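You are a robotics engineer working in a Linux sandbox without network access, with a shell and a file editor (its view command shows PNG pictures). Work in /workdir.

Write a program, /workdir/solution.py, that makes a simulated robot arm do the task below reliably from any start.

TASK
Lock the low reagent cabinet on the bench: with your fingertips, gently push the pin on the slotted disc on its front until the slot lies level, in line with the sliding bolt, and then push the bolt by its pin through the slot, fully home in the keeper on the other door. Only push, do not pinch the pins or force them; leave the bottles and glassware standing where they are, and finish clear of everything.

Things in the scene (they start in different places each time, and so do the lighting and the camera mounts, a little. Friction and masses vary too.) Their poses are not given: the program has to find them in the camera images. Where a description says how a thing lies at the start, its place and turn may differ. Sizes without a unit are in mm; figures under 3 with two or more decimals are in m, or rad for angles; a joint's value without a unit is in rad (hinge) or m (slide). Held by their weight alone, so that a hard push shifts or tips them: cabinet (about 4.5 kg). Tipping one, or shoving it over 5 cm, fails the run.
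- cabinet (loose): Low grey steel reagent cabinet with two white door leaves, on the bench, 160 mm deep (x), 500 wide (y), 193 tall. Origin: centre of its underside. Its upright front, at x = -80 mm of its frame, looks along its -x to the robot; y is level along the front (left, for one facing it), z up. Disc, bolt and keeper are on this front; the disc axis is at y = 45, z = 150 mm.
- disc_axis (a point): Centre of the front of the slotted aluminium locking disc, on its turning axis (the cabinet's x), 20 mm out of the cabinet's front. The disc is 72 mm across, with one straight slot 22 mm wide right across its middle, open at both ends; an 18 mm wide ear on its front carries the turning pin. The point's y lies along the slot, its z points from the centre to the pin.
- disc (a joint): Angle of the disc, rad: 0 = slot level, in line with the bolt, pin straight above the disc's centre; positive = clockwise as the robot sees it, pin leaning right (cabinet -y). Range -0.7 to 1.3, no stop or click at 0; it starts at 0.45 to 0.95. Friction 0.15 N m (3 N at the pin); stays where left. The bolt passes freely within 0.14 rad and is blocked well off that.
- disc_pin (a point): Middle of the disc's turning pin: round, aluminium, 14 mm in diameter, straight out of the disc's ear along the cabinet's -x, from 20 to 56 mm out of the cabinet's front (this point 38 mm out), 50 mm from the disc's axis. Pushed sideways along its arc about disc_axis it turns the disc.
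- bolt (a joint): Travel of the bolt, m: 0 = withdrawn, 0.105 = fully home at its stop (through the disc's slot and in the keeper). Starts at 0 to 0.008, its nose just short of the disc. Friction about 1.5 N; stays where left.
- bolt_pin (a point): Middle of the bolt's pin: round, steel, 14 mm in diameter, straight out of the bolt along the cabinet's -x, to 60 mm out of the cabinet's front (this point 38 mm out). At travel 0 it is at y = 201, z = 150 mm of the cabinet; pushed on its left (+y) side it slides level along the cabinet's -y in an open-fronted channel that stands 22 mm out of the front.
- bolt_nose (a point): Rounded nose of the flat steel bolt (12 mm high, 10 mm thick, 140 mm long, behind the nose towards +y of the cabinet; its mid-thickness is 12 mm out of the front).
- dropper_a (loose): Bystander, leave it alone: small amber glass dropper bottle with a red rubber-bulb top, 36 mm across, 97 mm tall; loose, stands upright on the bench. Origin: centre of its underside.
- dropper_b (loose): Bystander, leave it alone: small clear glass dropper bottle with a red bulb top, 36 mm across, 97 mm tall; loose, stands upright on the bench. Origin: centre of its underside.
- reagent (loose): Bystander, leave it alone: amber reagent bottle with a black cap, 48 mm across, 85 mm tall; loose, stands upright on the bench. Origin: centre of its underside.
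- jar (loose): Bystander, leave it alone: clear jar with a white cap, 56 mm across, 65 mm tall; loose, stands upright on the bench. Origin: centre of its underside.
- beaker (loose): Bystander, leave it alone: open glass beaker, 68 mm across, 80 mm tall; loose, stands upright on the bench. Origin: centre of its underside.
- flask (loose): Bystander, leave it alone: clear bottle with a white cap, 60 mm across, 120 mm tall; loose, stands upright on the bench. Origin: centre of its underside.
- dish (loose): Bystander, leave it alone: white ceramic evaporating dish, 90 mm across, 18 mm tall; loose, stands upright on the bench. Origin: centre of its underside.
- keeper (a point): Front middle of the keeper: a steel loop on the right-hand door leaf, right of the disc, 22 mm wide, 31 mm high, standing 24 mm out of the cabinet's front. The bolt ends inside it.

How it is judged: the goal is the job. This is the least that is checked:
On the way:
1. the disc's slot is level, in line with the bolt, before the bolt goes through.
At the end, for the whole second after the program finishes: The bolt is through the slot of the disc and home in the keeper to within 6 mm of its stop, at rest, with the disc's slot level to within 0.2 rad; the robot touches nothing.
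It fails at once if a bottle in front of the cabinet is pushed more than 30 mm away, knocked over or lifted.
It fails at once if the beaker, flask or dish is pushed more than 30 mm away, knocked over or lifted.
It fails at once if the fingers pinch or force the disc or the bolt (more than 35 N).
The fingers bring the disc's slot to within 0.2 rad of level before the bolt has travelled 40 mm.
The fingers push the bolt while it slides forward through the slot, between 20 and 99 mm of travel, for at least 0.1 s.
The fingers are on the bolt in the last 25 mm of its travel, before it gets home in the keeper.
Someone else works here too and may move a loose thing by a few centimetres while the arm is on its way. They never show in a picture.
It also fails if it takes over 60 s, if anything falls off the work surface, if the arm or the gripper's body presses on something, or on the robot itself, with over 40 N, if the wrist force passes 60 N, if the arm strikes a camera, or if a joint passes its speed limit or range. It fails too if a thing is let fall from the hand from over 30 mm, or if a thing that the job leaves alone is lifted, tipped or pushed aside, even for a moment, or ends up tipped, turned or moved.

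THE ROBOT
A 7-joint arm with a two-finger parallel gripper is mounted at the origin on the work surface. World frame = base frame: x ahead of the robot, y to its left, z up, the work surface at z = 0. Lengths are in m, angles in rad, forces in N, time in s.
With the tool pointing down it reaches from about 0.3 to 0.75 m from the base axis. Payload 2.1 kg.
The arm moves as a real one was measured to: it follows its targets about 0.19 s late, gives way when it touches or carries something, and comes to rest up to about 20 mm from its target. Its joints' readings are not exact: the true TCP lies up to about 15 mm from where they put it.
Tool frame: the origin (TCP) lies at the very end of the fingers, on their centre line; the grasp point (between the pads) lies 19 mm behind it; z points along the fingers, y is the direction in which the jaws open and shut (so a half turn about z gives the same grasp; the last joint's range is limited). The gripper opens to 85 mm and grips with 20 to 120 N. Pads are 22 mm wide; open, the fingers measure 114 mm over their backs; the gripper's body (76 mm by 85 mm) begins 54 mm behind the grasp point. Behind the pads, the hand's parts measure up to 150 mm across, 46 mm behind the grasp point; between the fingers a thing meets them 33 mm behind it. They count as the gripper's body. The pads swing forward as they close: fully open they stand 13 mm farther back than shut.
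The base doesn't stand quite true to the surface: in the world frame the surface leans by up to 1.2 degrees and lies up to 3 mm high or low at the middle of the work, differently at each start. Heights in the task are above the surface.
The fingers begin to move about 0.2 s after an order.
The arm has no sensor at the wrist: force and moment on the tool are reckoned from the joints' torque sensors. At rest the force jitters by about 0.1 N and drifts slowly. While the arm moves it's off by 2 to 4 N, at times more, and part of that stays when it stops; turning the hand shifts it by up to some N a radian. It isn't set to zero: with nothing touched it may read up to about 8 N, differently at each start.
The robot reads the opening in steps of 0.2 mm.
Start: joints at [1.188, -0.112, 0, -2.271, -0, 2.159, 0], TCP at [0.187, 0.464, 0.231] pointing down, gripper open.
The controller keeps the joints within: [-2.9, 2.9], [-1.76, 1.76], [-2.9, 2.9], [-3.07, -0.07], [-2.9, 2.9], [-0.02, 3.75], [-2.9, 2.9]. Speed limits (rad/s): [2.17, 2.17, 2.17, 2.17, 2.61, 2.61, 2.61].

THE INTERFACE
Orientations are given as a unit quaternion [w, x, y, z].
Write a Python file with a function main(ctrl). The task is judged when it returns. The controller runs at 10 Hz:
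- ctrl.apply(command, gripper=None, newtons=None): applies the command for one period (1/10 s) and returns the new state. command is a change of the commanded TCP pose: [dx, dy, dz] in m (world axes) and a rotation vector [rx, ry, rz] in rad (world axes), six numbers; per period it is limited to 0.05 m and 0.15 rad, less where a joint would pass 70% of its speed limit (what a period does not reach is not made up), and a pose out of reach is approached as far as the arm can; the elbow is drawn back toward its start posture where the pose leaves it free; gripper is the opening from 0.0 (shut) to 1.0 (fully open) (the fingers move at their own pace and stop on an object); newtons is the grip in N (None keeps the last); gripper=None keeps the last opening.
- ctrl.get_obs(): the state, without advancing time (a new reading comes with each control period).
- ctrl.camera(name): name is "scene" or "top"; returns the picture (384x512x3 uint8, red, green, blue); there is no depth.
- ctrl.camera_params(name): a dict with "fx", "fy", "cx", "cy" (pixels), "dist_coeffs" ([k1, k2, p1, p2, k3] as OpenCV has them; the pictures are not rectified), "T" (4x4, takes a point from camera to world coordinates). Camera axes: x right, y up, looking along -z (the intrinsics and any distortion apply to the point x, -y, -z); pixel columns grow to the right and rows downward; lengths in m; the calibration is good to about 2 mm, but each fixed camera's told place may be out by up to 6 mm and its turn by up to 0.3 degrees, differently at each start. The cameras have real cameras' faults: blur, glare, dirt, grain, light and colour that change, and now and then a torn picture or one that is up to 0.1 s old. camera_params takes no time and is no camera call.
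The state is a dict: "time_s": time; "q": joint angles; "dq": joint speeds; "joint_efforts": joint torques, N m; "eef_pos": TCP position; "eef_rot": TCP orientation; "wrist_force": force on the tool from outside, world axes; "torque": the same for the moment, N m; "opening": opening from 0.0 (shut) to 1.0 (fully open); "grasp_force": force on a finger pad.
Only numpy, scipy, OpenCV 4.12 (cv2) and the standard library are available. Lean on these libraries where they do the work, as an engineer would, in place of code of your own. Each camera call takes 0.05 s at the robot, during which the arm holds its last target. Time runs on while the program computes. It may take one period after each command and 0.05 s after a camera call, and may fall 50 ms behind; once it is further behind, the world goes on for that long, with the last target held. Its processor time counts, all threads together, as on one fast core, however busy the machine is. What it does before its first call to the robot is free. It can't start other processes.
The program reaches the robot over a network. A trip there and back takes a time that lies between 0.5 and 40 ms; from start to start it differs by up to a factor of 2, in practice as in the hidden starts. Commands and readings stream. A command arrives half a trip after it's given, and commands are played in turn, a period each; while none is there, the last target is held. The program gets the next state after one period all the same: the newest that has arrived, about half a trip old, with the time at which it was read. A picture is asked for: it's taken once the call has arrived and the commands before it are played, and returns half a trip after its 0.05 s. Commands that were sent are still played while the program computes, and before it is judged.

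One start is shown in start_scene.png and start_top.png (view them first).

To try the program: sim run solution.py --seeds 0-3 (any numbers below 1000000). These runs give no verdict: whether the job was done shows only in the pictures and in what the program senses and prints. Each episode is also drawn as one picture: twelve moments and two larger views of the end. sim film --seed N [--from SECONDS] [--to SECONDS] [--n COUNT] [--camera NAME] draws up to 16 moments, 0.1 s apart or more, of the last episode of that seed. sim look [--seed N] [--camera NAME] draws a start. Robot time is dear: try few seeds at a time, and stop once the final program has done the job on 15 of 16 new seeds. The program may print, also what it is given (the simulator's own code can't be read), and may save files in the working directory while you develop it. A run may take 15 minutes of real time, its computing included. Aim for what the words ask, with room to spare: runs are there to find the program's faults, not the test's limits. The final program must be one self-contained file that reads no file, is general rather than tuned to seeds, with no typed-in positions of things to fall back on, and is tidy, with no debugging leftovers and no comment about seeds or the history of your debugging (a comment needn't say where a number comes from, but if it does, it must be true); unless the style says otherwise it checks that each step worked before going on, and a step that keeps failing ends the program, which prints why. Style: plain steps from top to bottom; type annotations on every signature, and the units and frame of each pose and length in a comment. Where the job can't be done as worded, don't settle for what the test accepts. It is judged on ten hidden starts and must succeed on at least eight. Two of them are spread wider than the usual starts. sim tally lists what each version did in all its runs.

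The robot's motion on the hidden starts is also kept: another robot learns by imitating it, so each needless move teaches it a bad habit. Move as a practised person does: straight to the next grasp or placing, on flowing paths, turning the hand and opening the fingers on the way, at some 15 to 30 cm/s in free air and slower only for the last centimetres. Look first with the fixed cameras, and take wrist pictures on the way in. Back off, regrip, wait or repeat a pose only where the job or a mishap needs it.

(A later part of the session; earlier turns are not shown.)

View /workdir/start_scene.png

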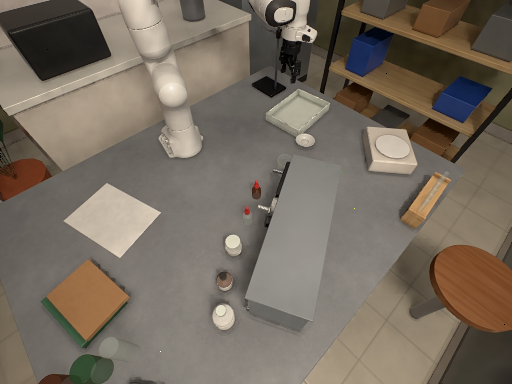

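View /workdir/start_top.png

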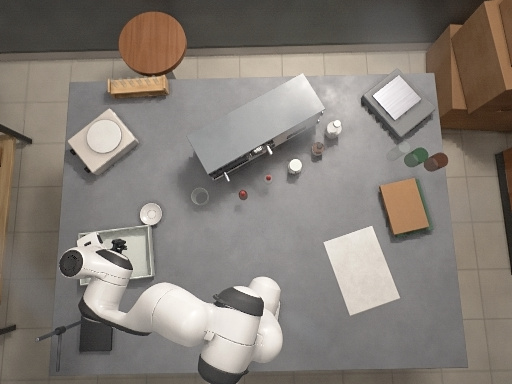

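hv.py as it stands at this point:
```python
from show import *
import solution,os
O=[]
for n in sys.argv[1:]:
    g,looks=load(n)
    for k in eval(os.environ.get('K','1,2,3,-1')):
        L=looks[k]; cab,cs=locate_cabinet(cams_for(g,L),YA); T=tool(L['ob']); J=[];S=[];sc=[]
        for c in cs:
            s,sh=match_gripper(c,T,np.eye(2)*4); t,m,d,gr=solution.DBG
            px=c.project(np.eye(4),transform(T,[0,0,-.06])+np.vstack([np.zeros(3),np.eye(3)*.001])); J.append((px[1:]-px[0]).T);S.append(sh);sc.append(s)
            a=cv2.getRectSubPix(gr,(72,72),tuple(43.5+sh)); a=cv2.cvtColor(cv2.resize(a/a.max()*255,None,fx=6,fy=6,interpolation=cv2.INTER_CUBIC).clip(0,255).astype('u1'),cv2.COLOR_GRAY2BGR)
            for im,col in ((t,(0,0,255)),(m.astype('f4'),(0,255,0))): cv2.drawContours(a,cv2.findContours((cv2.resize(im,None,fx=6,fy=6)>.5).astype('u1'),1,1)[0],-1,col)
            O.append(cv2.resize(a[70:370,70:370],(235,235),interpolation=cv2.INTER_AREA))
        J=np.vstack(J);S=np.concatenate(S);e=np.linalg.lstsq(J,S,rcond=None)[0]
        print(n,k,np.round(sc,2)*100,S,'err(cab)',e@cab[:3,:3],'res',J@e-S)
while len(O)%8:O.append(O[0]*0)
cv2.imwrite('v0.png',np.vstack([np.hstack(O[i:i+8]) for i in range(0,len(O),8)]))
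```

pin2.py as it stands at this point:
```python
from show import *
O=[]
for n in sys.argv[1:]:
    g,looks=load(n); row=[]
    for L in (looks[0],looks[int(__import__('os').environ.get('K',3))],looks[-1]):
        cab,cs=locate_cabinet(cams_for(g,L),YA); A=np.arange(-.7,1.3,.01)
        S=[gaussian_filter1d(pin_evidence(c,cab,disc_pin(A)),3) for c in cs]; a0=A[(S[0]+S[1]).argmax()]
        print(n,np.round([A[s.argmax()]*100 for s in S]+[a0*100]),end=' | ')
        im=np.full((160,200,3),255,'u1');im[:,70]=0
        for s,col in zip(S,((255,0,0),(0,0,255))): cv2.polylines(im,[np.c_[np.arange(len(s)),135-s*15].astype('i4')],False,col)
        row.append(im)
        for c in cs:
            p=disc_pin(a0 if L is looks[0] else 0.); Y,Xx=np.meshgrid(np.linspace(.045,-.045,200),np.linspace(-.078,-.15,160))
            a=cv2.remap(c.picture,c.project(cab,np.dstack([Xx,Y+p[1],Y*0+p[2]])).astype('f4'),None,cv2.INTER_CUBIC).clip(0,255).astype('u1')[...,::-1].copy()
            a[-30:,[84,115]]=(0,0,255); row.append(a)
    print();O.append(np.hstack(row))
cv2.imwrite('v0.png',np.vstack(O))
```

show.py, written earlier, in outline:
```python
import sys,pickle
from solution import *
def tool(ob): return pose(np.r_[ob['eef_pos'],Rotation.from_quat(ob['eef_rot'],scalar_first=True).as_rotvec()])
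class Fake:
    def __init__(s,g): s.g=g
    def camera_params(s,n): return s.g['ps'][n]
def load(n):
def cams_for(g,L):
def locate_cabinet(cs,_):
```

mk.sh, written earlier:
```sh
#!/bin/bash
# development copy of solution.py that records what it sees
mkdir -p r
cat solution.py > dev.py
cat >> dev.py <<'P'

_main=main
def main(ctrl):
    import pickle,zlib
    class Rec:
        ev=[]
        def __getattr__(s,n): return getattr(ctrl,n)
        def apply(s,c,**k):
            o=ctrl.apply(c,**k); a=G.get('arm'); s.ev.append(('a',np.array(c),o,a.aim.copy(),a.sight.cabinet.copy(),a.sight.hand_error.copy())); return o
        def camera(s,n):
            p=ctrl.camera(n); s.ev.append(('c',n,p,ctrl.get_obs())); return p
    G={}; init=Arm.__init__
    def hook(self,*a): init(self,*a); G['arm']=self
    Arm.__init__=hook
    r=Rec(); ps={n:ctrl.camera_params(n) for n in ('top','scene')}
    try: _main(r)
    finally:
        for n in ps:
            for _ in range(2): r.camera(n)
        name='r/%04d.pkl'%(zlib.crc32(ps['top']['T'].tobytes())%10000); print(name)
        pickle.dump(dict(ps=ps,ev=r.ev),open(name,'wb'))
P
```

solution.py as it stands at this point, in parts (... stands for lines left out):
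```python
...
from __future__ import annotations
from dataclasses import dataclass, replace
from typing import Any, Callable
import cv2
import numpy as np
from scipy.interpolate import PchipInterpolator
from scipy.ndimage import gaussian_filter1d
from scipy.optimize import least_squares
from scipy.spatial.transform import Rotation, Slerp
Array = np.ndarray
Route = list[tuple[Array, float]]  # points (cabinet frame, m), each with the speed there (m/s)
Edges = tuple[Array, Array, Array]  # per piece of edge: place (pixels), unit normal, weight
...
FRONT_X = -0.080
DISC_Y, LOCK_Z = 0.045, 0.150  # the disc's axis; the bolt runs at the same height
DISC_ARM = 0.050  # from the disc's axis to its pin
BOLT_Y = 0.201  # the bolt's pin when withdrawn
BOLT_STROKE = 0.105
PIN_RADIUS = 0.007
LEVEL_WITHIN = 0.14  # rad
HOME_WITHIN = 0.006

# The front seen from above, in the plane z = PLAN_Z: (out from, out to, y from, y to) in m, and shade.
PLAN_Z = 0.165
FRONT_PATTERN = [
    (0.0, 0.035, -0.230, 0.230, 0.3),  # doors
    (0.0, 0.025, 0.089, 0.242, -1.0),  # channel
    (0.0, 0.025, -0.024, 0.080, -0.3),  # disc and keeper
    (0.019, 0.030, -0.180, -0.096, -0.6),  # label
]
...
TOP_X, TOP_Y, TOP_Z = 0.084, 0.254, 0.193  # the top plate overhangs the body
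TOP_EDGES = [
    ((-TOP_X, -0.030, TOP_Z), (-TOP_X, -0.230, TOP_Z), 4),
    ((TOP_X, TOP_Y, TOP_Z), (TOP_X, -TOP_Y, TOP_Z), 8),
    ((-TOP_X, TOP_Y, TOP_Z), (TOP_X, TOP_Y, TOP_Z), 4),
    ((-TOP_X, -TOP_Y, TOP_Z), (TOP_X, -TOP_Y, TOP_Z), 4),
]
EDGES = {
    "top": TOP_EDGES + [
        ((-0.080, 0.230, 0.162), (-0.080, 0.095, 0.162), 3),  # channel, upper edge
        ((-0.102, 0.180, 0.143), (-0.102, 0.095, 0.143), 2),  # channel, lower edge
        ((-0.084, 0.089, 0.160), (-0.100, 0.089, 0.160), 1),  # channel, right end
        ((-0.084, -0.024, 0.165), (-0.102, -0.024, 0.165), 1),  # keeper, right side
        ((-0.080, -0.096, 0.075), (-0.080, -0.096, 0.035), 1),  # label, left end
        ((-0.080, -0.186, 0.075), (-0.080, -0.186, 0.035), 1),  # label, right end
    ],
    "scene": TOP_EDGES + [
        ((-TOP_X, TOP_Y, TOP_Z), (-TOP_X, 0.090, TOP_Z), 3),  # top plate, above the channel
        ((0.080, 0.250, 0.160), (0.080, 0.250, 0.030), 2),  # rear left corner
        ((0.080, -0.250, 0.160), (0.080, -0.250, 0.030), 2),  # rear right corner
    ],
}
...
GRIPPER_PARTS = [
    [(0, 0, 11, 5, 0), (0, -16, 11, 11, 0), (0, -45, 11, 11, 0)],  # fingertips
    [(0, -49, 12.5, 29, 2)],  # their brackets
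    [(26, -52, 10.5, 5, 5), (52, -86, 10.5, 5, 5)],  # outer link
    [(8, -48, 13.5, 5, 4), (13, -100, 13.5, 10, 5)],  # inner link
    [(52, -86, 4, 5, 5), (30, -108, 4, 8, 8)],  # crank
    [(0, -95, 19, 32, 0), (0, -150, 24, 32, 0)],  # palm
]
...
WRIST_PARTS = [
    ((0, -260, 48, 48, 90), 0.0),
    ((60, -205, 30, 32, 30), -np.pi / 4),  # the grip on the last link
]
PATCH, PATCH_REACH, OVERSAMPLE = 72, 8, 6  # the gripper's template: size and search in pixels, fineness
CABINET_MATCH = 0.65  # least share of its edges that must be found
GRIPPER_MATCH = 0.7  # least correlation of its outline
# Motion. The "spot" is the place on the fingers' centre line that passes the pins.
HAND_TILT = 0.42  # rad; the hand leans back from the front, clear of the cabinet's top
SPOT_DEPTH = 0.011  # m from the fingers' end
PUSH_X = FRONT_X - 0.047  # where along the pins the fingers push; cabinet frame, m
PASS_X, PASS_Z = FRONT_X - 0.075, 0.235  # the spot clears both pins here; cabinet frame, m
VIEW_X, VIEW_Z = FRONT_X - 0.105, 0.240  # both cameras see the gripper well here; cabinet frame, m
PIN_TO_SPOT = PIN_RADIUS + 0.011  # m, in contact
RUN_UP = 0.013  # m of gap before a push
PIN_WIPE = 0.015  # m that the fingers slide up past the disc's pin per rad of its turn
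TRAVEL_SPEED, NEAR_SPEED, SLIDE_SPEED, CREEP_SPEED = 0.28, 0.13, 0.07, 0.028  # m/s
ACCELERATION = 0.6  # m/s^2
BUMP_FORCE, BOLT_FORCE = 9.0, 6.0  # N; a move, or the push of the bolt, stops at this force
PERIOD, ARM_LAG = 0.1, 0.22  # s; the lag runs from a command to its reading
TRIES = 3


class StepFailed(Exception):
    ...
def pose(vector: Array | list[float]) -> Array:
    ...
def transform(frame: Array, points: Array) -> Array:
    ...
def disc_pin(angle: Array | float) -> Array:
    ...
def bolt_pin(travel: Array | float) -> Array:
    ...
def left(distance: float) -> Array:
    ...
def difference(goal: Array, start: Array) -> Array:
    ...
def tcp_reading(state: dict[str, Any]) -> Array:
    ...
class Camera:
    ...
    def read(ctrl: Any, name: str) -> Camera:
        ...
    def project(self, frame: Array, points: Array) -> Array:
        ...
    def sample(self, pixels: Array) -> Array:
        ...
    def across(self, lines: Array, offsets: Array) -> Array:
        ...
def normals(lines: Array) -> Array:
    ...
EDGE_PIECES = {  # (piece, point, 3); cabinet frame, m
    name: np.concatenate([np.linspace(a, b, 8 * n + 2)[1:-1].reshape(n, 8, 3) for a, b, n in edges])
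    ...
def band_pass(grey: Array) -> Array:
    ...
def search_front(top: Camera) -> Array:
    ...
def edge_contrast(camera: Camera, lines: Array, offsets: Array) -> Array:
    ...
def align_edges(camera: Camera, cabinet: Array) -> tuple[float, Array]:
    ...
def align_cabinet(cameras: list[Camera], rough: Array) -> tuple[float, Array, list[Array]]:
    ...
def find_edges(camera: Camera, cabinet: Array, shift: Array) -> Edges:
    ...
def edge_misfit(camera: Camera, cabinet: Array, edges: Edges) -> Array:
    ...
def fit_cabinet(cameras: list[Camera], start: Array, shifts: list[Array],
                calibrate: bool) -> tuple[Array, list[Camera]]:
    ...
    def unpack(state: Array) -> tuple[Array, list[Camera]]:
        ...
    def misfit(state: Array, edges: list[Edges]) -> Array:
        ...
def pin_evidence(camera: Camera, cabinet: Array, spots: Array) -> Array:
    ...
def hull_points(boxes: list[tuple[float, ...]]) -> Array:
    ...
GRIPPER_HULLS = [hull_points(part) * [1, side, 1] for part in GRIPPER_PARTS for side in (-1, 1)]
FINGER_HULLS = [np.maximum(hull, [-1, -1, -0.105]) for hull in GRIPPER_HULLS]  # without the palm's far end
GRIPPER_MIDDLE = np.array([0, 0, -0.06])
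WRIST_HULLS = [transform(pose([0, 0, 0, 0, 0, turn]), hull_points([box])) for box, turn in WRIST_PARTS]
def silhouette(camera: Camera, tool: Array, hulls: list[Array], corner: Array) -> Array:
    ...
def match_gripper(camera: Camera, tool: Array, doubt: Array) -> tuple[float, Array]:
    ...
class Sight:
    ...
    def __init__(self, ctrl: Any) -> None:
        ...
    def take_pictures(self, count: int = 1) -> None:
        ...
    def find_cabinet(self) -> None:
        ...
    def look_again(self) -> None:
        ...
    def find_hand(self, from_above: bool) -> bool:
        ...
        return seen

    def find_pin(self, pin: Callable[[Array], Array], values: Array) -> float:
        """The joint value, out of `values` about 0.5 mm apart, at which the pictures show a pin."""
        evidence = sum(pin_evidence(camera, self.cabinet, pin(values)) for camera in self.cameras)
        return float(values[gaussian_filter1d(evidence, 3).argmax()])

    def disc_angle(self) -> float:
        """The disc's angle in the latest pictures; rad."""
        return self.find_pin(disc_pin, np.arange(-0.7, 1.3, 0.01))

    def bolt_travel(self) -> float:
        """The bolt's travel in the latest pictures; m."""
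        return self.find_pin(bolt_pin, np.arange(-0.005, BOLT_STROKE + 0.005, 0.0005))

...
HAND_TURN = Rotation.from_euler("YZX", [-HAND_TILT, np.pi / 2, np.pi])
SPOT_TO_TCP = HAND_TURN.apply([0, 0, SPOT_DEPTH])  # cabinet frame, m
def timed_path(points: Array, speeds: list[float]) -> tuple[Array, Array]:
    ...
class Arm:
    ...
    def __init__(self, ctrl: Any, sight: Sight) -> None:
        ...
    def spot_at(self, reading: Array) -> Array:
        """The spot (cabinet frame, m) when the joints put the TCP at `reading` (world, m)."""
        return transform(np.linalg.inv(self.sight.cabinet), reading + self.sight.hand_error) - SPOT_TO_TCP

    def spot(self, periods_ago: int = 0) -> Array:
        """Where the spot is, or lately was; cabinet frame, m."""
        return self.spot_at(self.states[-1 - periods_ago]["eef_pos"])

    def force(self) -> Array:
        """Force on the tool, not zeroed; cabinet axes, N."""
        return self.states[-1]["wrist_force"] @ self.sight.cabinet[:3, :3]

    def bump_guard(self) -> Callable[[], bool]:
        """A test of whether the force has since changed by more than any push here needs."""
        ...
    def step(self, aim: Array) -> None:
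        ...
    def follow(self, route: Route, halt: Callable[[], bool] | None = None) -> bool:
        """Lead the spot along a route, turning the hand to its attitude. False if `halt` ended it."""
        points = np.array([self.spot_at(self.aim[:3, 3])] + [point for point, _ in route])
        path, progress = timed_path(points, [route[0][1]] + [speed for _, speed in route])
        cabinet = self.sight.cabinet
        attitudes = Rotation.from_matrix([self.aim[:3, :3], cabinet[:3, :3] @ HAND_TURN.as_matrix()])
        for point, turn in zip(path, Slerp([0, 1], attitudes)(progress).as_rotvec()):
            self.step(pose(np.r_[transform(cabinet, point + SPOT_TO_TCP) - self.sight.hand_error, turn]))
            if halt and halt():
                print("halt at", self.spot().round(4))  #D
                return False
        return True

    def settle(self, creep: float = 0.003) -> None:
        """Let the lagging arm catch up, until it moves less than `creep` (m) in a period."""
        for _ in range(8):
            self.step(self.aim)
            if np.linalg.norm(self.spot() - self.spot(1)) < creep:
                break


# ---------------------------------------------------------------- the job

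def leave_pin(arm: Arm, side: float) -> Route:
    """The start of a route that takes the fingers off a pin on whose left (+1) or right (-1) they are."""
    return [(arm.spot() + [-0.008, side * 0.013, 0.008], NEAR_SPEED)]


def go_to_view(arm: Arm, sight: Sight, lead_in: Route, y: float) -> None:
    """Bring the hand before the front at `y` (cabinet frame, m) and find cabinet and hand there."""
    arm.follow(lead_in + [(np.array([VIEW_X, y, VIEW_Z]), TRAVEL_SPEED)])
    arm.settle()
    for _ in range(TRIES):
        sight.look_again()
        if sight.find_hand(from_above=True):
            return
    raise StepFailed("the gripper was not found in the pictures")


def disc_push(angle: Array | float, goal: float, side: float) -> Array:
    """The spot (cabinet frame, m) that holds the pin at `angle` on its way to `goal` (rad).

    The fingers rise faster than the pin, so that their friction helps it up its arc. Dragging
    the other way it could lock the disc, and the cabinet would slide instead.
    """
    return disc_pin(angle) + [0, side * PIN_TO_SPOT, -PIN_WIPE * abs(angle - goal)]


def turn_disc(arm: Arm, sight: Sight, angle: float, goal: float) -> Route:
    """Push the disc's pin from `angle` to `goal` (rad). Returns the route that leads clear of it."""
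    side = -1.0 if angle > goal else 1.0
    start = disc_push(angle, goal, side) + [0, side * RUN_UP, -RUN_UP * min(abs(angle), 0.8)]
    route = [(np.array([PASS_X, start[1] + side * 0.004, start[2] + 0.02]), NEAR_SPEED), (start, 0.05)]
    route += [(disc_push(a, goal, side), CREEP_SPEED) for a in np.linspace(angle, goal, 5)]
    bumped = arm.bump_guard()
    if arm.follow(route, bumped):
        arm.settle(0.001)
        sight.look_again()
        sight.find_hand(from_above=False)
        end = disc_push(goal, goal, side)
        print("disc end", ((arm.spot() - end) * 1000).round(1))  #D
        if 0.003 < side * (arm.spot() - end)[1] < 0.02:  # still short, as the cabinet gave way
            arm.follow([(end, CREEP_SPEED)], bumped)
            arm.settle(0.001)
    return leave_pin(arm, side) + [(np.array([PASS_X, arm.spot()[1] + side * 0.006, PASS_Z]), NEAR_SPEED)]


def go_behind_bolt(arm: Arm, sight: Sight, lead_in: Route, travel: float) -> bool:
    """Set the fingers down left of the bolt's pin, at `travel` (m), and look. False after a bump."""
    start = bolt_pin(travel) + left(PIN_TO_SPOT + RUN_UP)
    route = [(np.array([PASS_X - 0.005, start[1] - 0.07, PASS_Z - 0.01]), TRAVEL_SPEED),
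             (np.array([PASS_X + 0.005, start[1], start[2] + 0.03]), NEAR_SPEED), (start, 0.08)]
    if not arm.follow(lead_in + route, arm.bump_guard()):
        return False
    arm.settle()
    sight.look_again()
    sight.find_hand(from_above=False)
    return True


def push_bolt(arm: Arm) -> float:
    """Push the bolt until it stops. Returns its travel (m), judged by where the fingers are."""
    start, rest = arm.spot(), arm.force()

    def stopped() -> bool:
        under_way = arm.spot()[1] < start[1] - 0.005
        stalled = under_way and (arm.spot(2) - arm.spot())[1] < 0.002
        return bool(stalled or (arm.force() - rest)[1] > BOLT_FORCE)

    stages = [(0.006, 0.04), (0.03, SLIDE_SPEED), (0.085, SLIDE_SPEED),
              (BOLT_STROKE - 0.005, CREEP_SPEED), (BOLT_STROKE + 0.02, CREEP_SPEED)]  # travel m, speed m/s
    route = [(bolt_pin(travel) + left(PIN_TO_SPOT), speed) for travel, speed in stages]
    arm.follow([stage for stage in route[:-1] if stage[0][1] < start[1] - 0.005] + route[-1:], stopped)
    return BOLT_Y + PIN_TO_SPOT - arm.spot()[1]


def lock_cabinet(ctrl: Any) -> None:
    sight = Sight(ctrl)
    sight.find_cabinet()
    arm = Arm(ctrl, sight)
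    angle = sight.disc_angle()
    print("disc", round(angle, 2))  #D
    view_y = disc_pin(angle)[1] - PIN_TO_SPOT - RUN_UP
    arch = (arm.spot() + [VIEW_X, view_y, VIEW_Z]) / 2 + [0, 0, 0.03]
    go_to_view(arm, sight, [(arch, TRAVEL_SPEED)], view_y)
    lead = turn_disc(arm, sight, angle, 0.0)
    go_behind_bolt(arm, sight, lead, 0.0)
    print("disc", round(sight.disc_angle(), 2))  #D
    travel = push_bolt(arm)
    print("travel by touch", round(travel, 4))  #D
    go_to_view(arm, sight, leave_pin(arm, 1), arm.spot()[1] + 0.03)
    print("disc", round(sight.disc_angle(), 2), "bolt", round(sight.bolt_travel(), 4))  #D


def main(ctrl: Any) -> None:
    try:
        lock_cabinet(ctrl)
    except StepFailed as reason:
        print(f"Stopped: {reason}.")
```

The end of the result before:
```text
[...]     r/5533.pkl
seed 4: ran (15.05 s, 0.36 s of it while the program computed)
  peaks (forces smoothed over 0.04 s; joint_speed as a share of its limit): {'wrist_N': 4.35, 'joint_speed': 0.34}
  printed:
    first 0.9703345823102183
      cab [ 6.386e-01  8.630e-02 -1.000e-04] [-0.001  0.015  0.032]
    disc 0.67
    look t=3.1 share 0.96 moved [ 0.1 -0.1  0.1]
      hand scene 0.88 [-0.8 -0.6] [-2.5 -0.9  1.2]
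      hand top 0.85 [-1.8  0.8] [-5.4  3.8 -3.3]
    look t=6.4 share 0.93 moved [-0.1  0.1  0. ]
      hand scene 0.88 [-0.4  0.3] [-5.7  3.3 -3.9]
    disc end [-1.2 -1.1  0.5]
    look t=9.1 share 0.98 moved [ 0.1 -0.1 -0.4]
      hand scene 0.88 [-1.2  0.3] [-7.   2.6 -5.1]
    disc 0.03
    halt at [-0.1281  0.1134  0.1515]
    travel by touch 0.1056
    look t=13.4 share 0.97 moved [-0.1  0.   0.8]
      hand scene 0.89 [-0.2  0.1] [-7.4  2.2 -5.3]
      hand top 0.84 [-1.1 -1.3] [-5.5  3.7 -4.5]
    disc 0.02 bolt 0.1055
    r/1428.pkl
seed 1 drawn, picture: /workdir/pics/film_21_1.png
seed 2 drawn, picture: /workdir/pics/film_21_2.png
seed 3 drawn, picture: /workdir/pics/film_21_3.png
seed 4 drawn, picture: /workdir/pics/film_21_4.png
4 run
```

```bash
cd /workdir; K=1,-1 python3 hv.py 1228 1675 5533 1428; cp v0.png v1.png; python3 pin2.py 1228 1675 5533 1428; python3 -c "
from show import *; trace(1228)" | sed -n 28,200p | cut -c1-72
```

View /workdir/v1.png

View /workdir/v0.png

```text
1228 1 [94. 88.] [-3.2  0.7  0.9 -1.4] err(cab) [-3.3  8.3 -2.4] res [ 0.7  0.4  0.7 -0.1]
1228 -1 [95. 90.] [-1.9  0.6  0.3 -0.6] err(cab) [-2.4  5.5 -2.4] res [ 0.4  0.3  0.4 -0.1]
1675 1 [80. 84.] [-1.9  0.6  0.8 -0.9] err(cab) [-3.6  4.6 -1.6] res [ 0.4  0.2  0.3 -0.1]
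1675 -1 [90. 84.] [-1.7  0.2  0.3 -0.8] err(cab) [-2.7  3.7 -0.4] res [ 0.4  0.3  0.4 -0.1]
5533 1 [58. 84.] [-1.7  3.6 -0.8  0.1] err(cab) [-10.9   4.1 -11.7] res [-0.2 -0.2 -0.2  0. ]
5533 -1 [58. 88.] [-0.8  4.8 -1.4  0.6] err(cab) [-12.4   3.5 -13.6] res [-0.6 -0.7 -0.9  0.1]
1428 1 [84. 88.] [-1.8  1.7 -0.9 -0.6] err(cab) [-6.5  4.6 -4.7] res [ 0.4  0.4  0.5 -0.1]
1428 -1 [84. 90.] [-1.7  1.6 -1.2 -0.1] err(cab) [-6.   4.8 -5.5] res [ 0.4  0.4  0.5 -0.1]
1228 [75. 72. 72.] | 1228 [ 0. -3. -1.] | 1228 [-4. -2. -3.] | 
1675 [ 60. 106.  68.] | 1675 [-4.  1. -1.] | 1675 [-3.  2.  0.] | 
5533 [49. 54. 51.] | 5533 [-10.   0.  -6.] | 5533 [-11.  -2.  -8.] | 
1428 [66. 67. 67.] | 1428 [3. 2. 2.] | 1428 [2. 1. 2.] | 
2.81 [-208.5   25.6  248.5] [-231.   56.  253.] [-0.4  0.2  0.5] [ 0.5 -
2.91 [-198.8    7.2  245.2] [-221.4   36.3  247.9] [-1.7 -0.7  0.2] [ 0.
3.01 [-191.6   -6.4  242.6] [-212.3   18.7  244.1] [-1.5 -0.8  1. ] [ 0.
3.11 [-187.1  -15.1  240.8] [-203.8    4.1  241.5] [-1.  -0.6  0.2] [ 0.
3.21 [-185.  -19.  240.] [-196.9   -5.9  239.7] [-0.1 -0.6  0.8] [ 0.4 -
3.31 [-185.  -19.  240.] [-191.7  -11.6  238.2] [-0.9 -0.4  0.6] [ 0.4 -
3.41 [-185.  -19.  240.] [-188.2  -14.4  237.3] [-1.3 -0.   1.2] [ 0.4 -
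3.51 [-185.  -19.  240.] [-185.8  -15.7  237.2] [-0.9  0.8  0.6] [ 0.4 -
cam
cam
3.80 [-187.3  -11.7  239. ] [-185.5  -11.4  236.4] [-0.5  1.5 -0.5] [ 0.
3.90 [-185.9  -13.1  235.3] [-184.8  -11.6  236.4] [-1.1  1.7  0.2] [ 0.
4.00 [-182.1  -16.1  226.1] [-182.5  -12.9  235.3] [-1.4  1.3  0.6] [ 0.
4.10 [-176.   -19.3  214.6] [-178.6  -15.2  231.2] [-1.2  1.3  0. ] [ 0.
4.20 [-168.9  -21.5  204. ] [-173.8  -17.2  222.7] [-0.9 -0.4  1. ] [ 0.
4.30 [-161.2  -22.7  194.2] [-169.4  -20.   211.1] [-1.4  0.1  1.3] [ 0.
4.40 [-152.7  -22.9  185.3] [-165.   -21.8  198.3] [-2.1 -0.4 -0.1] [ 0.
4.50 [-141.8  -22.3  177. ] [-158.7  -21.8  186.9] [-0.9 -2.   0.4] [ 0.
4.60 [-133.   -21.2  171.1] [-150.   -21.   177.8] [-1.4 -1.1  0.6] [ 0.
4.70 [-128.2  -20.   168.2] [-140.6  -20.1  171.1] [-1.5 -0.8  0.4] [ 0.
4.80 [-127.   -18.9  167.4] [-133.   -20.   166.7] [0.1 0.5 1.2] [ 0.5 -
4.90 [-127.   -16.2  168.9] [-128.1  -19.9  164.3] [-0.4 -0.8  1.8] [ 0.
5.00 [-127.   -12.5  171.5] [-125.   -17.4  164.6] [-0.7 -1.7  1. ] [ 0.
5.10 [-127.    -9.   174.2] [-122.9  -14.5  166.7] [-0.3 -0.4  1.4] [ 0.
5.20 [-127.    -6.3  176.5] [-121.5  -12.6  168.6] [-0.1 -0.1  1.9] [ 0.
5.30 [-127.    -4.4  178.4] [-120.7  -11.6  170.1] [-0.5 -0.9  1.1] [ 0.
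5.40 [-127.    -2.5  180.5] [-120.1  -11.5  171.9] [-0.6 -1.8  0.7] [ 0.
5.50 [-127.    -0.7  182.7] [-119.4  -11.4  174.4] [-1.2 -2.9 -0.3] [ 0.
5.60 [-127.     1.2  184.7] [-119.1  -10.7  176.9] [-1.5 -2.8 -0.8] [ 0.
5.70 [-127.     3.2  186.5] [-119.1   -8.5  179.7] [-0.8 -3.7 -0.7] [ 0.
5.80 [-127.     5.3  188.4] [-119.2   -5.1  183.1] [ 0.5 -4.4 -0.9] [ 0.
5.90 [-127.     7.5  190.1] [-119.3   -0.9  186.8] [ 0.  -3.7 -1.2] [ 0.
6.00 [-127.     9.8  191.7] [-119.7    3.4  190.3] [-1. -4. -1.] [ 0.3 -
6.10 [-127.    12.1  193.2] [-120.3    7.5  193.3] [ 0.6 -3.5 -1.3] [ 0.
6.20 [-127.    14.5  194.6] [-121.2   11.1  195.6] [-0.2 -3.4 -1.4] [ 0.
6.30 [-127.   17.  196.] [-122.    14.4  197.5] [-0.3 -3.2 -1.6] [ 0.2 -
6.40 [-127.    19.5  197.1] [-122.9   17.3  199. ] [-0.5 -3.6 -1. ] [ 0.
6.50 [-127.    22.   198.2] [-123.7   20.   200.1] [ 1.1 -4.  -1.2] [ 0.
6.60 [-127.    24.6  199.2] [-124.4   22.6  200.9] [ 2.1 -3.5 -1.3] [ 0.
6.70 [-127.   27.  200.] [-124.9   25.1  201.6] [ 1.8 -3.5 -0.6] [ 0.2 -
6.80 [-127.   27.  200.] [-125.3   27.   201.9] [ 2.3 -3.3 -0.4] [ 0.2 -
6.90 [-127.   27.  200.] [-125.6   27.5  202.1] [ 2.3 -3.  -0.2] [ 0.2 -
cam
cam
7.14 [-127.6   26.   199.3] [-126.7   26.4  201.5] [ 2.4 -2.8  0.5] [ 0.
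7.24 [-128.9   21.8  201.4] [-127.6   26.2  201.4] [ 1.1 -1.   0.7] [ 0.
7.34 [-132.6   14.2  207. ] [-130.5   25.2  201.7] [0.2 0.3 0.8] [ 0.2 -
7.44 [-140.    14.1  217.1] [-134.7   22.6  204.9] [-0.9 -0.4 -0.6] [ 0.
7.54 [-149.9   16.9  229.4] [-140.3   21.3  212.6] [-0.8 -0.4 -0.3] [ 0.
7.64 [-155.1   20.7  235. ] [-146.7   22.7  223.8] [ 1.1 -1.3  0.7] [ 0.
7.74 [-156.1   26.8  234.9] [-152.2   26.1  233.7] [ 0.8 -1.4  2.1] [ 0.
7.84 [-157.1   37.3  234.5] [-156.5   32.2  238.9] [ 0.  -1.3  1.6] [ 0.
7.94 [-157.9   52.6  233.9] [-160.1   42.3  239.5] [ 0.3 -2.9  1.6] [ 0.
8.04 [-158.7   72.7  232.8] [-162.8   57.7  237.8] [-0.2 -2.8  2. ] [ 0.
8.14 [-159.3   97.3  231.3] [-165.    78.1  236.2] [ 0.6 -0.6  1.7] [ 0.
8.24 [-159.8  125.   229.1] [-167.3  102.2  235.1] [-0.6 -0.4  0.9] [ 0.
8.34 [-160.   153.   226.2] [-170.9  127.8  232.2] [ 0.4 -2.   0.9] [ 0.
8.44 [-159.5  179.1  220.6] [-174.9  152.7  227.5] [-1.  -0.4 -0.2] [ 0.
8.54 [-157.6  203.8  209.5] [-175.9  175.8  222. ] [-1.1 -0.6  1.4] [ 0.
8.64 [-154.9  221.3  197.4] [-173.9  195.8  213.7] [-1.8 -0.   1.5] [ 0.
8.74 [-152.   230.3  186.6] [-169.5  210.5  202.6] [-0.6  0.7  1.1] [ 0.
8.84 [-149.1  232.   177.7] [-163.3  218.5  190.7] [-1.4  0.2  2. ] [ 0.
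8.94 [-143.6  232.   169.1] [-155.4  220.5  179.6] [-1.4 -0.3  0.6] [-0.
9.04 [-136.7  232.   160.9] [-146.2  220.4  170.1] [-0.5 -0.7 -0. ] [-0.
9.14 [-130.1  232.   153.5] [-137.3  221.5  161.6] [-0.5 -1.8  1.7] [-0.
9.24 [-127.  232.  150.] [-129.8  224.3  154. ] [ 0.  -0.3  1.1] [-0.  -
9.34 [-127.  232.  150.] [-124.7  226.7  148.4] [-0.7  0.3  1.1] [-0.   
9.44 [-127.  232.  150.] [-121.8  228.3  145.7] [-0.6 -0.8  0.7] [-0.   
9.54 [-127.  232.  150.] [-121.   229.8  145.4] [-0.5 -0.6  0.8] [-0.   
cam
cam
9.78 [-128.4  231.4  149. ] [-123.2  233.5  144.8] [-0.8 -0.4  1.6] [ 0.
9.88 [-128.1  228.3  149.2] [-123.1  233.4  144.8] [-1.2 -0.3  1.4] [ 0.
9.98 [-127.7  224.4  149.5] [-122.1  231.5  145.1] [-1.5 -0.4  0.6] [ 0.
10.08 [-127.3  220.5  149.8] [-120.5  228.2  145.6] [-0.4 -0.4  1.1] [ 0
10.18 [-127.1  216.6  149.9] [-118.7  224.3  146.6] [ 0.5 -0.2  1.3] [ 0
10.28 [-127.   212.7  150. ] [-117.9  220.1  147.6] [ 0.2 -0.5  0.7] [ 0
10.38 [-127.   208.5  150. ] [-118.2  215.6  148.4] [ 0.9  0.7 -0.4] [ 0
10.48 [-127.   203.7  150. ] [-119.2  212.5  149. ] [1.8 2.1 1.1] [ 0.  
10.58 [-127.   198.3  150. ] [-120.3  208.7  149.6] [1.7 2.6 0. ] [ 0.  
10.68 [-127.   192.2  150. ] [-121.6  203.3  150.1] [ 1.6  1.9 -0.2] [ 0
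10.78 [-127.   185.4  150. ] [-122.8  196.4  150.6] [2.2 1.8 0.4] [ 0.  
10.88 [-127.   178.5  150. ] [-123.9  188.5  151. ] [3.2 2.  0.2] [ 0.  
10.98 [-127.   171.6  150. ] [-124.9  180.4  151.2] [1.8 2.2 0. ] [ 0.  
11.08 [-127.   164.7  150. ] [-125.8  172.5  151.4] [ 2.   2.7 -0.1] [ 0
11.18 [-127.   157.9  150. ] [-126.5  165.   151.5] [1.8 2.  0.2] [ 0.  
11.28 [-127.  151.  150.] [-127.   157.9  151.6] [ 1.3  0.3 -0.2] [ 0.  
11.38 [-127.   144.1  150. ] [-127.3  151.   151.6] [2.4 1.9 0.4] [ 0.  
11.48 [-127.   137.2  150. ] [-127.3  144.2  151.6] [2.1 0.9 0.9] [ 0.  
11.58 [-127.   130.6  150. ] [-127.3  137.5  151.6] [2.2 1.7 0.7] [ 0.  
11.68 [-127.   125.4  150. ] [-127.4  131.3  151.6] [1.3 0.6 0.2] [ 0.1 
11.78 [-127.   121.5  150. ] [-127.4  126.1  151.6] [ 1.   0.9 -0.2] [ 0
11.88 [-127.   118.4  150. ] [-127.4  122.2  151.6] [1.2 0.4 0.3] [ 0.1 
11.98 [-127.   115.7  150. ] [-127.4  119.4  151.5] [1.1 0.3 0.9] [ 0.1 
12.08 [-127.   112.9  150. ] [-127.4  116.9  151.5] [1.  0.1 1.5] [ 0.1 
12.18 [-127.   110.2  150. ] [-127.4  114.4  151.5] [0.9 0.4 1.3] [ 0.1 
12.28 [-127.   107.4  150. ] [-127.5  112.1  151.4] [-0.3  2.9  2.4] [ 0
12.38 [-127.   104.7  150. ] [-127.6  112.1  151.4] [0.6 2.8 2.1] [ 0.1 
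12.48 [-127.   101.9  150. ] [-127.6  112.1  151.4] [-0.2  4.5  3.1] [ 0
12.58 [-127.    99.2  150. ] [-127.6  112.   151.4] [-0.2  6.   3.1] [ 0
12.68 [-127.8  102.6  150.7] [-127.7  112.1  151.5] [0.4 5.5 2.8] [ 0.1 
12.78 [-130.   111.5  152.9] [-127.7  112.3  151.6] [1.3 2.2 1.5] [ 0.1 
12.88 [-133.6  122.   156.9] [-128.8  113.   151.6] [ 0.1 -1.1  1.3] [ 0
12.98 [-137.9  127.1  162.2] [-131.6  115.6  152.5] [ 0.8 -1.9  0.7] [ 0
13.08 [-143.3  131.2  169.7] [-135.3  119.5  155.8] [ 0.3 -1.1  0.4] [ 0
13.18 [-150.3  135.1  180.3] [-140.1  123.   162.4] [-0.6 -1.4 -0.3] [ 0
13.28 [-159.4  138.6  195. ] [-145.7  125.9  173.3] [0.8 0.3 0.2] [ 0.1 
13.38 [-169.5  140.9  212.4] [-152.9  129.1  188.6] [ 0.7 -1.2  0.3] [ 0
13.48 [-177.6  141.8  226.6] [-161.4  132.9  207.3] [0.7 0.7 1. ] [ 0.1 
13.58 [-182.9  142.1  236.2] [-170.4  136.1  225.8] [-0.2 -0.5  0.7] [ 0
13.68 [-185.   142.1  240. ] [-178.6  137.9  239.7] [-0.3  0.2  1.2] [ 0
13.78 [-185.   142.1  240. ] [-184.7  138.5  247. ] [-0.   0.3 -0.3] [ 0
13.88 [-185.   142.1  240. ] [-188.7  138.5  247.9] [-0.   0.6 -0.4] [ 0
13.98 [-185.   142.1  240. ] [-191.3  138.2  245.4] [-0.1  0.5 -0.2] [ 0
14.08 [-185.   142.1  240. ] [-192.7  138.   243.5] [-0.1  0.4  0.4] [ 0
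cam
cam
cam
cam
cam
cam
```

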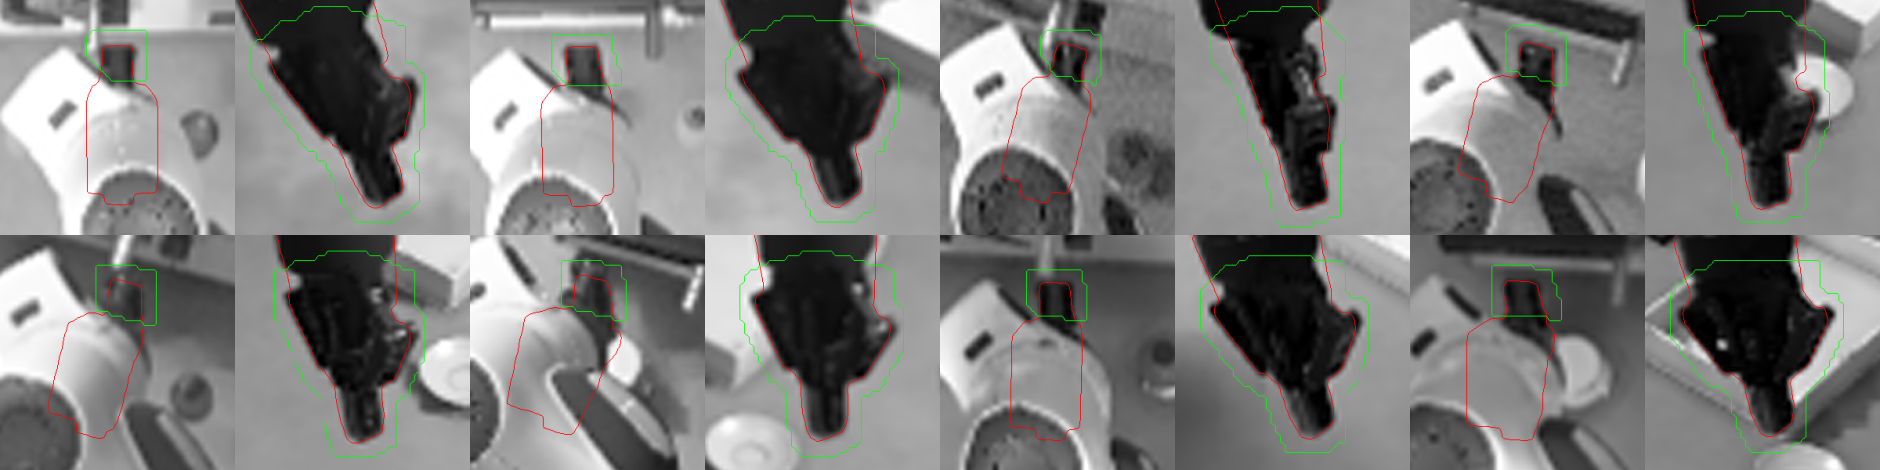

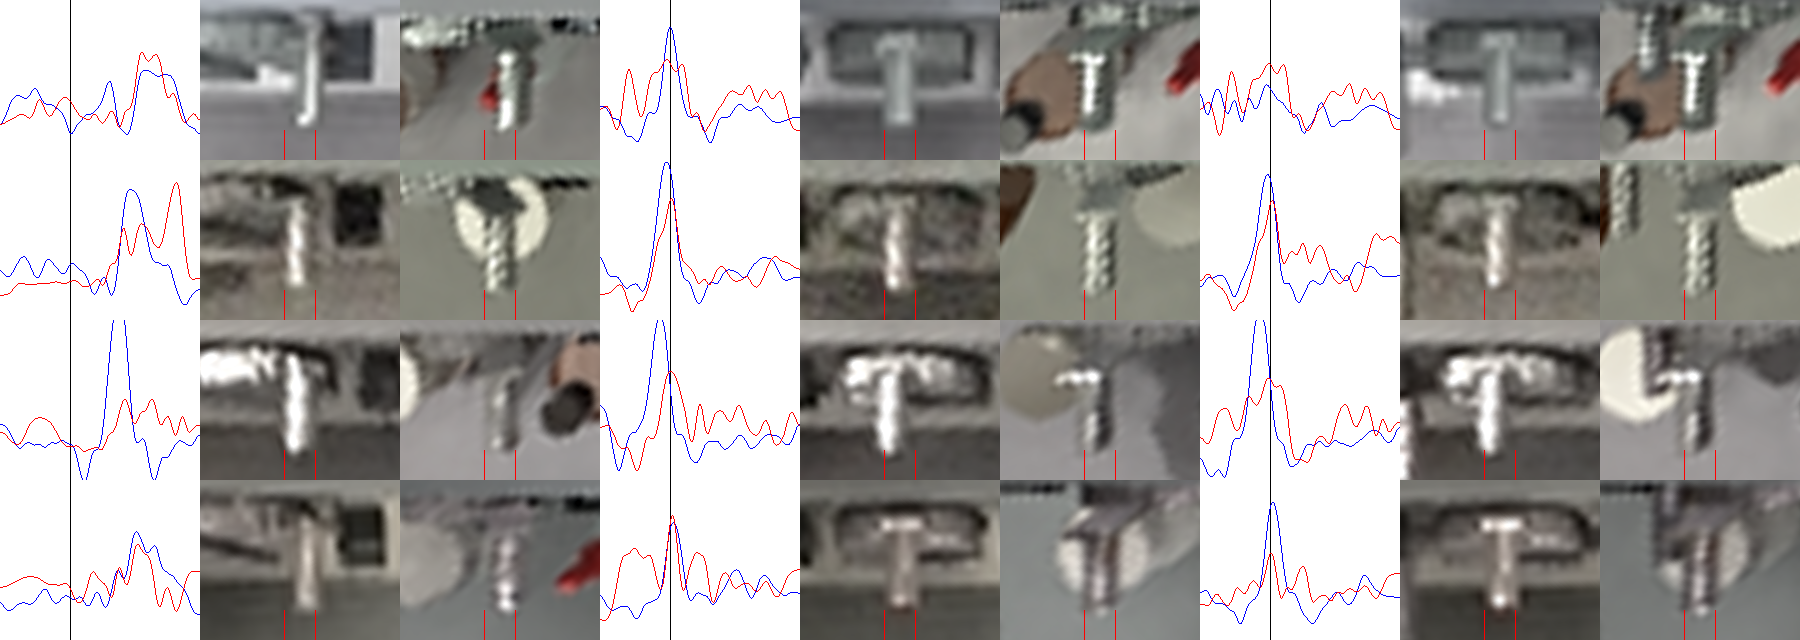

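```bash
cd /workdir; python3 - <<'E'
s=open('solution.py').read()
a=s.index("# ---------------------------------------------------------------- the job")
s=s[:a]+'''# ---------------------------------------------------------------- the job

def off_pin(arm: Arm, side: float) -> Route:
    """The first bit of a route that takes the fingers off a pin's left (side +1) or right (-1)."""
    return [(arm.spot() + [-0.008, side * 0.013, 0.008], NEAR_SPEED)]


def withdraw(arm: Arm, sight: Sight, side: float) -> None:
    """Take the fingers off a pin's left (side +1) or right (-1), clear of everything, and look."""
    arm.follow(off_pin(arm, side) + [(np.array([VIEW_X, arm.spot()[1] + side * 0.03, VIEW_Z]), TRAVEL_SPEED)])
    arm.settle(0.005)
    sight.look_again()


def go_to_view(arm: Arm, sight: Sight, y: float) -> None:
    """Bring the hand before the front at `y` (cabinet frame, m) and find cabinet and hand there."""
    view = np.array([VIEW_X, y, VIEW_Z])
    for _ in range(TRIES + 1):
        distance = np.linalg.norm(view - arm.aimed_spot())
        if distance > 0.015:  # again only if the cabinet was moved meanwhile
            arch = (arm.aimed_spot() + view) / 2 + [0, 0, 0.06 * distance]
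            arm.follow([(arch, TRAVEL_SPEED), (view, TRAVEL_SPEED)])
            arm.settle(0.003)
        sight.look_again()
        if np.linalg.norm(view - arm.aimed_spot()) <= 0.015 and sight.find_hand(from_above=True):
            return
    raise StepFailed("the gripper was not found before the cabinet")


def disc_push(angle: float, goal: float, side: float) -> Array:
    """The spot (cabinet frame, m) beside the pin at `angle` on its way to `goal` (rad).

    The fingers rise faster than the pin, so that their friction helps it up its arc. Dragging
    the other way it could lock the disc, and the cabinet would slide instead.
    """
    return disc_pin(angle) + [0, side * PIN_TO_SPOT, -PIN_WIPE * abs(angle - goal)]


def push_disc(arm: Arm, sight: Sight, angle: float, goal: float, side: float) -> bool:
    """Push the disc's pin on its left (side +1) or right (-1) from `angle` to `goal` (rad).

    False if the fingers bumped into something or ended far from the goal.
    """
    start = disc_push(angle, goal, side) + [0, side * DISC_RUN_UP, -DISC_RUN_UP * min(abs(angle), 0.8)]
    route = [(np.array([PASS_X, start[1] + side * 0.004, start[2] + 0.02]), NEAR_SPEED), (start, 0.05)]
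    route += [(disc_push(a, goal, side), CREEP_SPEED) for a in np.linspace(angle, goal, 5)]
    end, bumped = route[-1][0], arm.bump_guard()
    for _ in range(TRIES):
        if not arm.follow(route, bumped):
            return False
        arm.settle(0.001)
        sight.look_again()
        sight.find_hand(from_above=False)
        miss = arm.spot() - end
        print("disc end", (miss * 1000).round(1))  #D
        if np.linalg.norm(miss) > 0.015:
            return False
        if side * miss[1] < 0.003:
            break
        route = [(end, CREEP_SPEED)]  # still short: push on
    return True


def go_behind_bolt(arm: Arm, sight: Sight, lead_in: Route) -> bool:
    """Set the fingers down left of the bolt's pin and look. False if they are not safely there."""
    start = bolt_pin(0.0) + left(PIN_TO_SPOT + BOLT_RUN_UP)
    route = [(np.array([PASS_X - 0.005, start[1] - 0.06, PASS_Z - 0.01]), TRAVEL_SPEED),
             (np.array([PASS_X, start[1] + 0.006, start[2] + 0.035]), NEAR_SPEED), (start, 0.08)]
    if not arm.follow(lead_in + route, arm.bump_guard()):
        return False
    arm.settle(0.004)
    sight.look_again()
    sight.find_hand(from_above=False)
    return bool(np.linalg.norm(arm.aimed_spot() - start) < 0.015)


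def level_disc(arm: Arm, sight: Sight, angle: float) -> None:
    """Turn the disc level from `angle` (rad). The check is made with the fingers ready at the bolt."""
    goal = 0.0
    for _ in range(TRIES):
        side = -1.0 if angle > goal else 1.0
        go_to_view(arm, sight, disc_pin(angle)[1] + side * (PIN_TO_SPOT + DISC_RUN_UP))
        if push_disc(arm, sight, angle, goal, side):
            over_pin = np.array([PASS_X, arm.spot()[1] + side * 0.006, PASS_Z])
            if go_behind_bolt(arm, sight, off_pin(arm, side) + [(over_pin, NEAR_SPEED)]):
                miss = sight.disc_angle()
                print("disc", round(miss, 2))  #D
                if abs(miss) < LEVEL_WITHIN:
                    return
                if abs(miss) < 0.3:  # a near miss points to an error left in the hand's place
                    goal -= miss / 2
            side = 1.0
        withdraw(arm, sight, side)
        angle = sight.disc_angle()
        print("retry disc", round(angle, 2))  #D
    raise StepFailed(f"the disc would not turn level; it is at {angle:.2f} rad")


def push_bolt(arm: Arm) -> float:
    """Push the bolt until it stops. Returns its travel (m), judged by where the fingers are."""
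    rest = arm.force()

    def travel() -> float:
        return BOLT_Y + PIN_TO_SPOT - arm.spot()[1]

    def stopped() -> bool:
        resistance = (arm.force() - rest)[1]
        stalled = (arm.spot(2) - arm.spot())[1] < 0.0035
        expected = travel() > BOLT_STROKE - 0.012
        return bool(resistance > BOLT_FORCE or (stalled and (expected or resistance > 0.7 * BOLT_FORCE)))

    stages = [(0.006, 0.05), (0.03, SLIDE_SPEED), (0.085, SLIDE_SPEED),  # travel in m, speed in m/s
              (BOLT_STROKE - 0.003, CREEP_SPEED), (BOLT_STROKE + 0.02, CREEP_SPEED)]
    arm.follow([(bolt_pin(stage) + left(PIN_TO_SPOT), speed) for stage, speed in stages], stopped)
    return travel()


def slide_bolt_home(arm: Arm, sight: Sight) -> None:
    """With the fingers ready at the bolt, push it home and withdraw."""
    ready = True
    for tries_left in reversed(range(TRIES)):
        travel = push_bolt(arm) if ready else 0.0
        withdraw(arm, sight, 1.0)
        print("touch %.4f seen %.4f disc %.2f" % (travel, sight.bolt_travel(), sight.disc_angle()))  #D
        felt_home = abs(travel - BOLT_STROKE) < HOME_WITHIN
        seen_home = travel > BOLT_STROKE - 0.012 and sight.bolt_travel() > BOLT_STROKE - HOME_WITHIN
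        if felt_home or seen_home:
            return
        if not tries_left:
            break
        angle = sight.disc_angle()
        if ready and travel < 0.08 and abs(angle) > LEVEL_WITHIN / 2:  # the disc is in its way
            level_disc(arm, sight, angle)
        else:
            ready = go_behind_bolt(arm, sight, [])
    raise StepFailed(f"the bolt would not go home; it is at {sight.bolt_travel() * 1000:.0f} mm")


def main(ctrl: Any) -> None:
    sight = Sight(ctrl)
    try:
        sight.find_cabinet()
        arm = Arm(ctrl, sight)
        print("disc", round(sight.disc_angle(lowest=0.3), 2))  #D
        level_disc(arm, sight, sight.disc_angle(lowest=0.3))
        slide_bolt_home(arm, sight)
        print("Locked: the bolt is home.")
    except StepFailed as reason:
        print(f"Stopped: {reason}.")
'''
s=s.replace("RUN_UP = 0.013  # m of gap before a push","DISC_RUN_UP, BOLT_RUN_UP = 0.013, 0.017  # m of gap before a push")
s=s.replace("HOME_WITHIN = 0.006","HOME_WITHIN = 0.005").replace("9.0, 6.0","9.0, 6.5").replace("0.28, 0.13, 0.07, 0.028","0.28, 0.13, 0.08, 0.03")
s=s.replace('''    def disc_angle(self) -> float:
        """The disc's angle in the latest pictures; rad."""
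        return self.find_pin(disc_pin, np.arange(-0.7, 1.3, 0.01))''','''    def disc_angle(self, lowest: float = -0.7) -> float:
        """The disc's angle in the latest pictures, sought from `lowest` to the end of its range; rad."""
        return self.find_pin(disc_pin, np.arange(lowest, 1.3, 0.01))''')
s=s.replace('''    def force(self)''','''    def aimed_spot(self) -> Array:
        """Where the spot is headed; cabinet frame, m."""
        return self.spot_at(self.aim[:3, 3])

    def force(self)''').replace("[self.spot_at(self.aim[:3, 3])]","[self.aimed_spot()]").replace("creep: float = 0.003","creep: float")
open('solution.py','w').write(s)
E
./mk.sh; sim run dev.py --seeds 5-10 | grep -v drawn
```

```text
seed 5: ran (15.17 s, 0.24 s of it while the program computed)
  peaks (forces smoothed over 0.04 s; joint_speed as a share of its limit): {'wrist_N': 4.73, 'joint_speed': 0.44}
  printed:
    first 0.891233777322274
      cab [ 0.6752 -0.0744 -0.0016] [0.017 0.003 0.066]
    disc 0.48
    look t=3.8 share 0.91 moved [-0.  -0.1 -0.8]
      hand scene 0.86 [ 0.3 -0.7] [-0.4  1.6  1.1]
      hand top 0.78 [-0.8  0.6] [-1.8  3.5 -1.6]
    look t=6.8 share 0.90 moved [-0.1  0.1  0.6]
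      hand scene 0.86 [-0.6  0.2] [-2.3  2.9 -1.9]
    disc end [ 1.8 -0.9  2.9]
    look t=9.6 share 0.93 moved [ 0.2 -0.  -0.3]
      hand scene 0.89 [-1.3 -0.2] [-4.   2.4 -2.4]
    disc -0.03
    halt at [-0.1289  0.1118  0.1513]
    look t=13.6 share 0.93 moved [-0.2  0.1  0.6]
    touch 0.1072 seen 0.1065 disc -0.02
    Locked: the bolt is home.
    r/7685.pkl
seed 6: ran (15.14 s, 0.51 s of it while the program computed)
  peaks (forces smoothed over 0.04 s; joint_speed as a share of its limit): {'wrist_N': 5.6, 'joint_speed': 0.37}
  printed:
    first 0.935557044778051
      cab [0.6043 0.1765 0.0027] [0.003 0.011 0.328]
    disc 0.83
    look t=3.0 share 0.85 moved [ 0.1 -0.3  0.2]
      hand scene 0.90 [-0.7 -0.4] [-2.3 -0.1  0.9]
      hand top 0.93 [-1.3 -0.2] [-1.7  2.7 -0.6]
    look t=6.7 share 0.84 moved [0.  0.1 0.6]
      hand scene 0.89 [-0.7  0.6] [-2.4  2.1 -1.7]
    disc end [-0.3  0.7  1.6]
    look t=9.4 share 0.89 moved [ 0.2  0.3 -4.1]
      hand scene 0.85 [-1.2  0.4] [-3.8  1.7 -2.8]
    disc 0.01
    halt at [-0.1279  0.1137  0.1515]
    look t=13.5 share 0.85 moved [-0.  -0.2  1. ]
    touch 0.1053 seen 0.1070 disc -0.01
    Locked: the bolt is home.
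    r/9571.pkl
seed 7: ran (15.27 s, 0.29 s of it while the program computed)
  peaks (forces smoothed over 0.04 s; joint_speed as a share of its limit): {'wrist_N': 5.72, 'joint_speed': 0.32}
  printed:
    first 0.8809897447675101
      cab [7.09e-01 3.98e-02 7.00e-04] [0.018 0.007 0.048]
    disc 0.76
    look t=3.5 share 0.93 moved [-0.1  0.1  0.2]
      hand scene 0.89 [-0.4  1.3] [ 0.7 -2.7 -2.4]
      hand top 0.35 [-1.7  1.9] [ 0.7 -2.7 -2.4]
    look t=6.9 share 0.92 moved [ 0.1 -0.1 -0.4]
      hand scene 0.81 [-0.6  0.4] [-0.  -3.  -3.7]
    disc end [-0.  -0.1 -0.5]
    look t=9.5 share 0.92 moved [-0.1  0.1  0.5]
      hand scene 0.85 [-1.3  0.6] [-3.2 -0.2 -9.2]
    disc -0.1
    halt at [-0.1279  0.1107  0.1512]
    look t=13.6 share 0.91 moved [-0.  -0.   0.7]
    touch 0.1083 seen 0.0315 disc -0.10
    Locked: the bolt is home.
    r/7005.pkl
seed 8: ran (15.4 s, 0.24 s of it while the program computed)
  peaks (forces smoothed over 0.04 s; joint_speed as a share of its limit): {'wrist_N': 5.51, 'joint_speed': 0.37}
  printed:
    first 0.9427192585517457
      cab [ 6.297e-01  4.200e-02 -5.000e-04] [-0.002 -0.005  0.237]
    disc 0.81
    look t=3.5 share 0.91 moved [ 0.1 -0.1 -0.1]
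      hand scene 0.86 [ 0.8 -0.3] [1.5 1.9 0.5]
      hand top 0.91 [-1.1 -0.2] [ 1.7  3.8 -0.5]
    look t=7.4 share 0.92 moved [-0.   0.  -0.1]
      hand scene 0.88 [-0.7  0.7] [ 1.1  3.  -1.8]
    disc end [-3.2  0.3  0.2]
    look t=10.2 share 0.97 moved [ 0.   0.1 -0.2]
      hand scene 0.87 [-1.3  0.7] [-0.4  2.2 -3.4]
    disc -0.01
    halt at [-0.1275  0.1154  0.1515]
    look t=13.8 share 0.95 moved [-0.1 -0.1  0.5]
    touch 0.1036 seen 0.1095 disc 0.01
    Locked: the bolt is home.
    r/0436.pkl
seed 9: ran (14.92 s, 0.29 s of it while the program computed)
  peaks (forces smoothed over 0.04 s; joint_speed as a share of its limit): {'wrist_N': 7.57, 'joint_speed': 0.4}
  printed:
    first 0.8112720826516147
      cab [ 0.6534  0.1742 -0.0023] [0.001 0.023 0.345]
    disc 0.64
    look t=3.3 share 0.82 moved [ 0.1 -0.1 -1.1]
      hand scene 0.85 [ 0.3 -1.7] [-0.7  3.3  3.5]
      hand top 0.73 [-1.4  0.9] [-1.7  8.1 -0.6]
    look t=6.5 share 0.80 moved [-0.1  0.   0. ]
      hand scene 0.86 [-0.2  0.6] [-1.7  7.7 -1.6]
    disc end [1.  0.8 2.3]
    look t=9.3 share 0.82 moved [-0.1  0.  -1. ]
      hand scene 0.89 [-0.6  0.3] [-2.3  7.5 -2.3]
    disc -0.02
    halt at [-0.1277  0.1135  0.1519]
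    look t=13.3 share 0.82 moved [ 0.4 -0.2  1.9]
    touch 0.1055 seen 0.1075 disc -0.03
    Locked: the bolt is home.
    r/2525.pkl
seed 10: ran (14.97 s, 0.29 s of it while the program computed)
  peaks (forces smoothed over 0.04 s; joint_speed as a share of its limit): {'wrist_N': 5.04, 'joint_speed': 0.36}
  printed:
    first 0.9647938421669122
      cab [ 0.6834 -0.0107 -0.0014] [ 0.004  0.014 -0.363]
    disc 0.69
    look t=3.5 share 0.97 moved [ 0.1 -0.1  0. ]
      hand scene 0.87 [ 0.7 -0.3] [0.3 2.  0.6]
      hand top 0.96 [-1.4 -0.1] [-1.5  4.6 -1.6]
    look t=6.8 share 0.95 moved [-0.2 -0.   0.6]
      hand scene 0.89 [-0.6  0.2] [-1.8  3.9 -2. ]
    disc end [ 0.6 -1.7  1.2]
    look t=9.5 share 0.99 moved [ 0.5  0.5 -2.5]
      hand scene 0.89 [-0.9  0.2] [-2.7  3.2 -3.1]
    disc 0.03
    halt at [-0.1291  0.1118  0.1513]
    look t=13.4 share 0.96 moved [-0.3 -0.6  1.1]
    touch 0.1072 seen 0.1035 disc 0.01
    Locked: the bolt is home.
    r/8949.pkl
6 run
```

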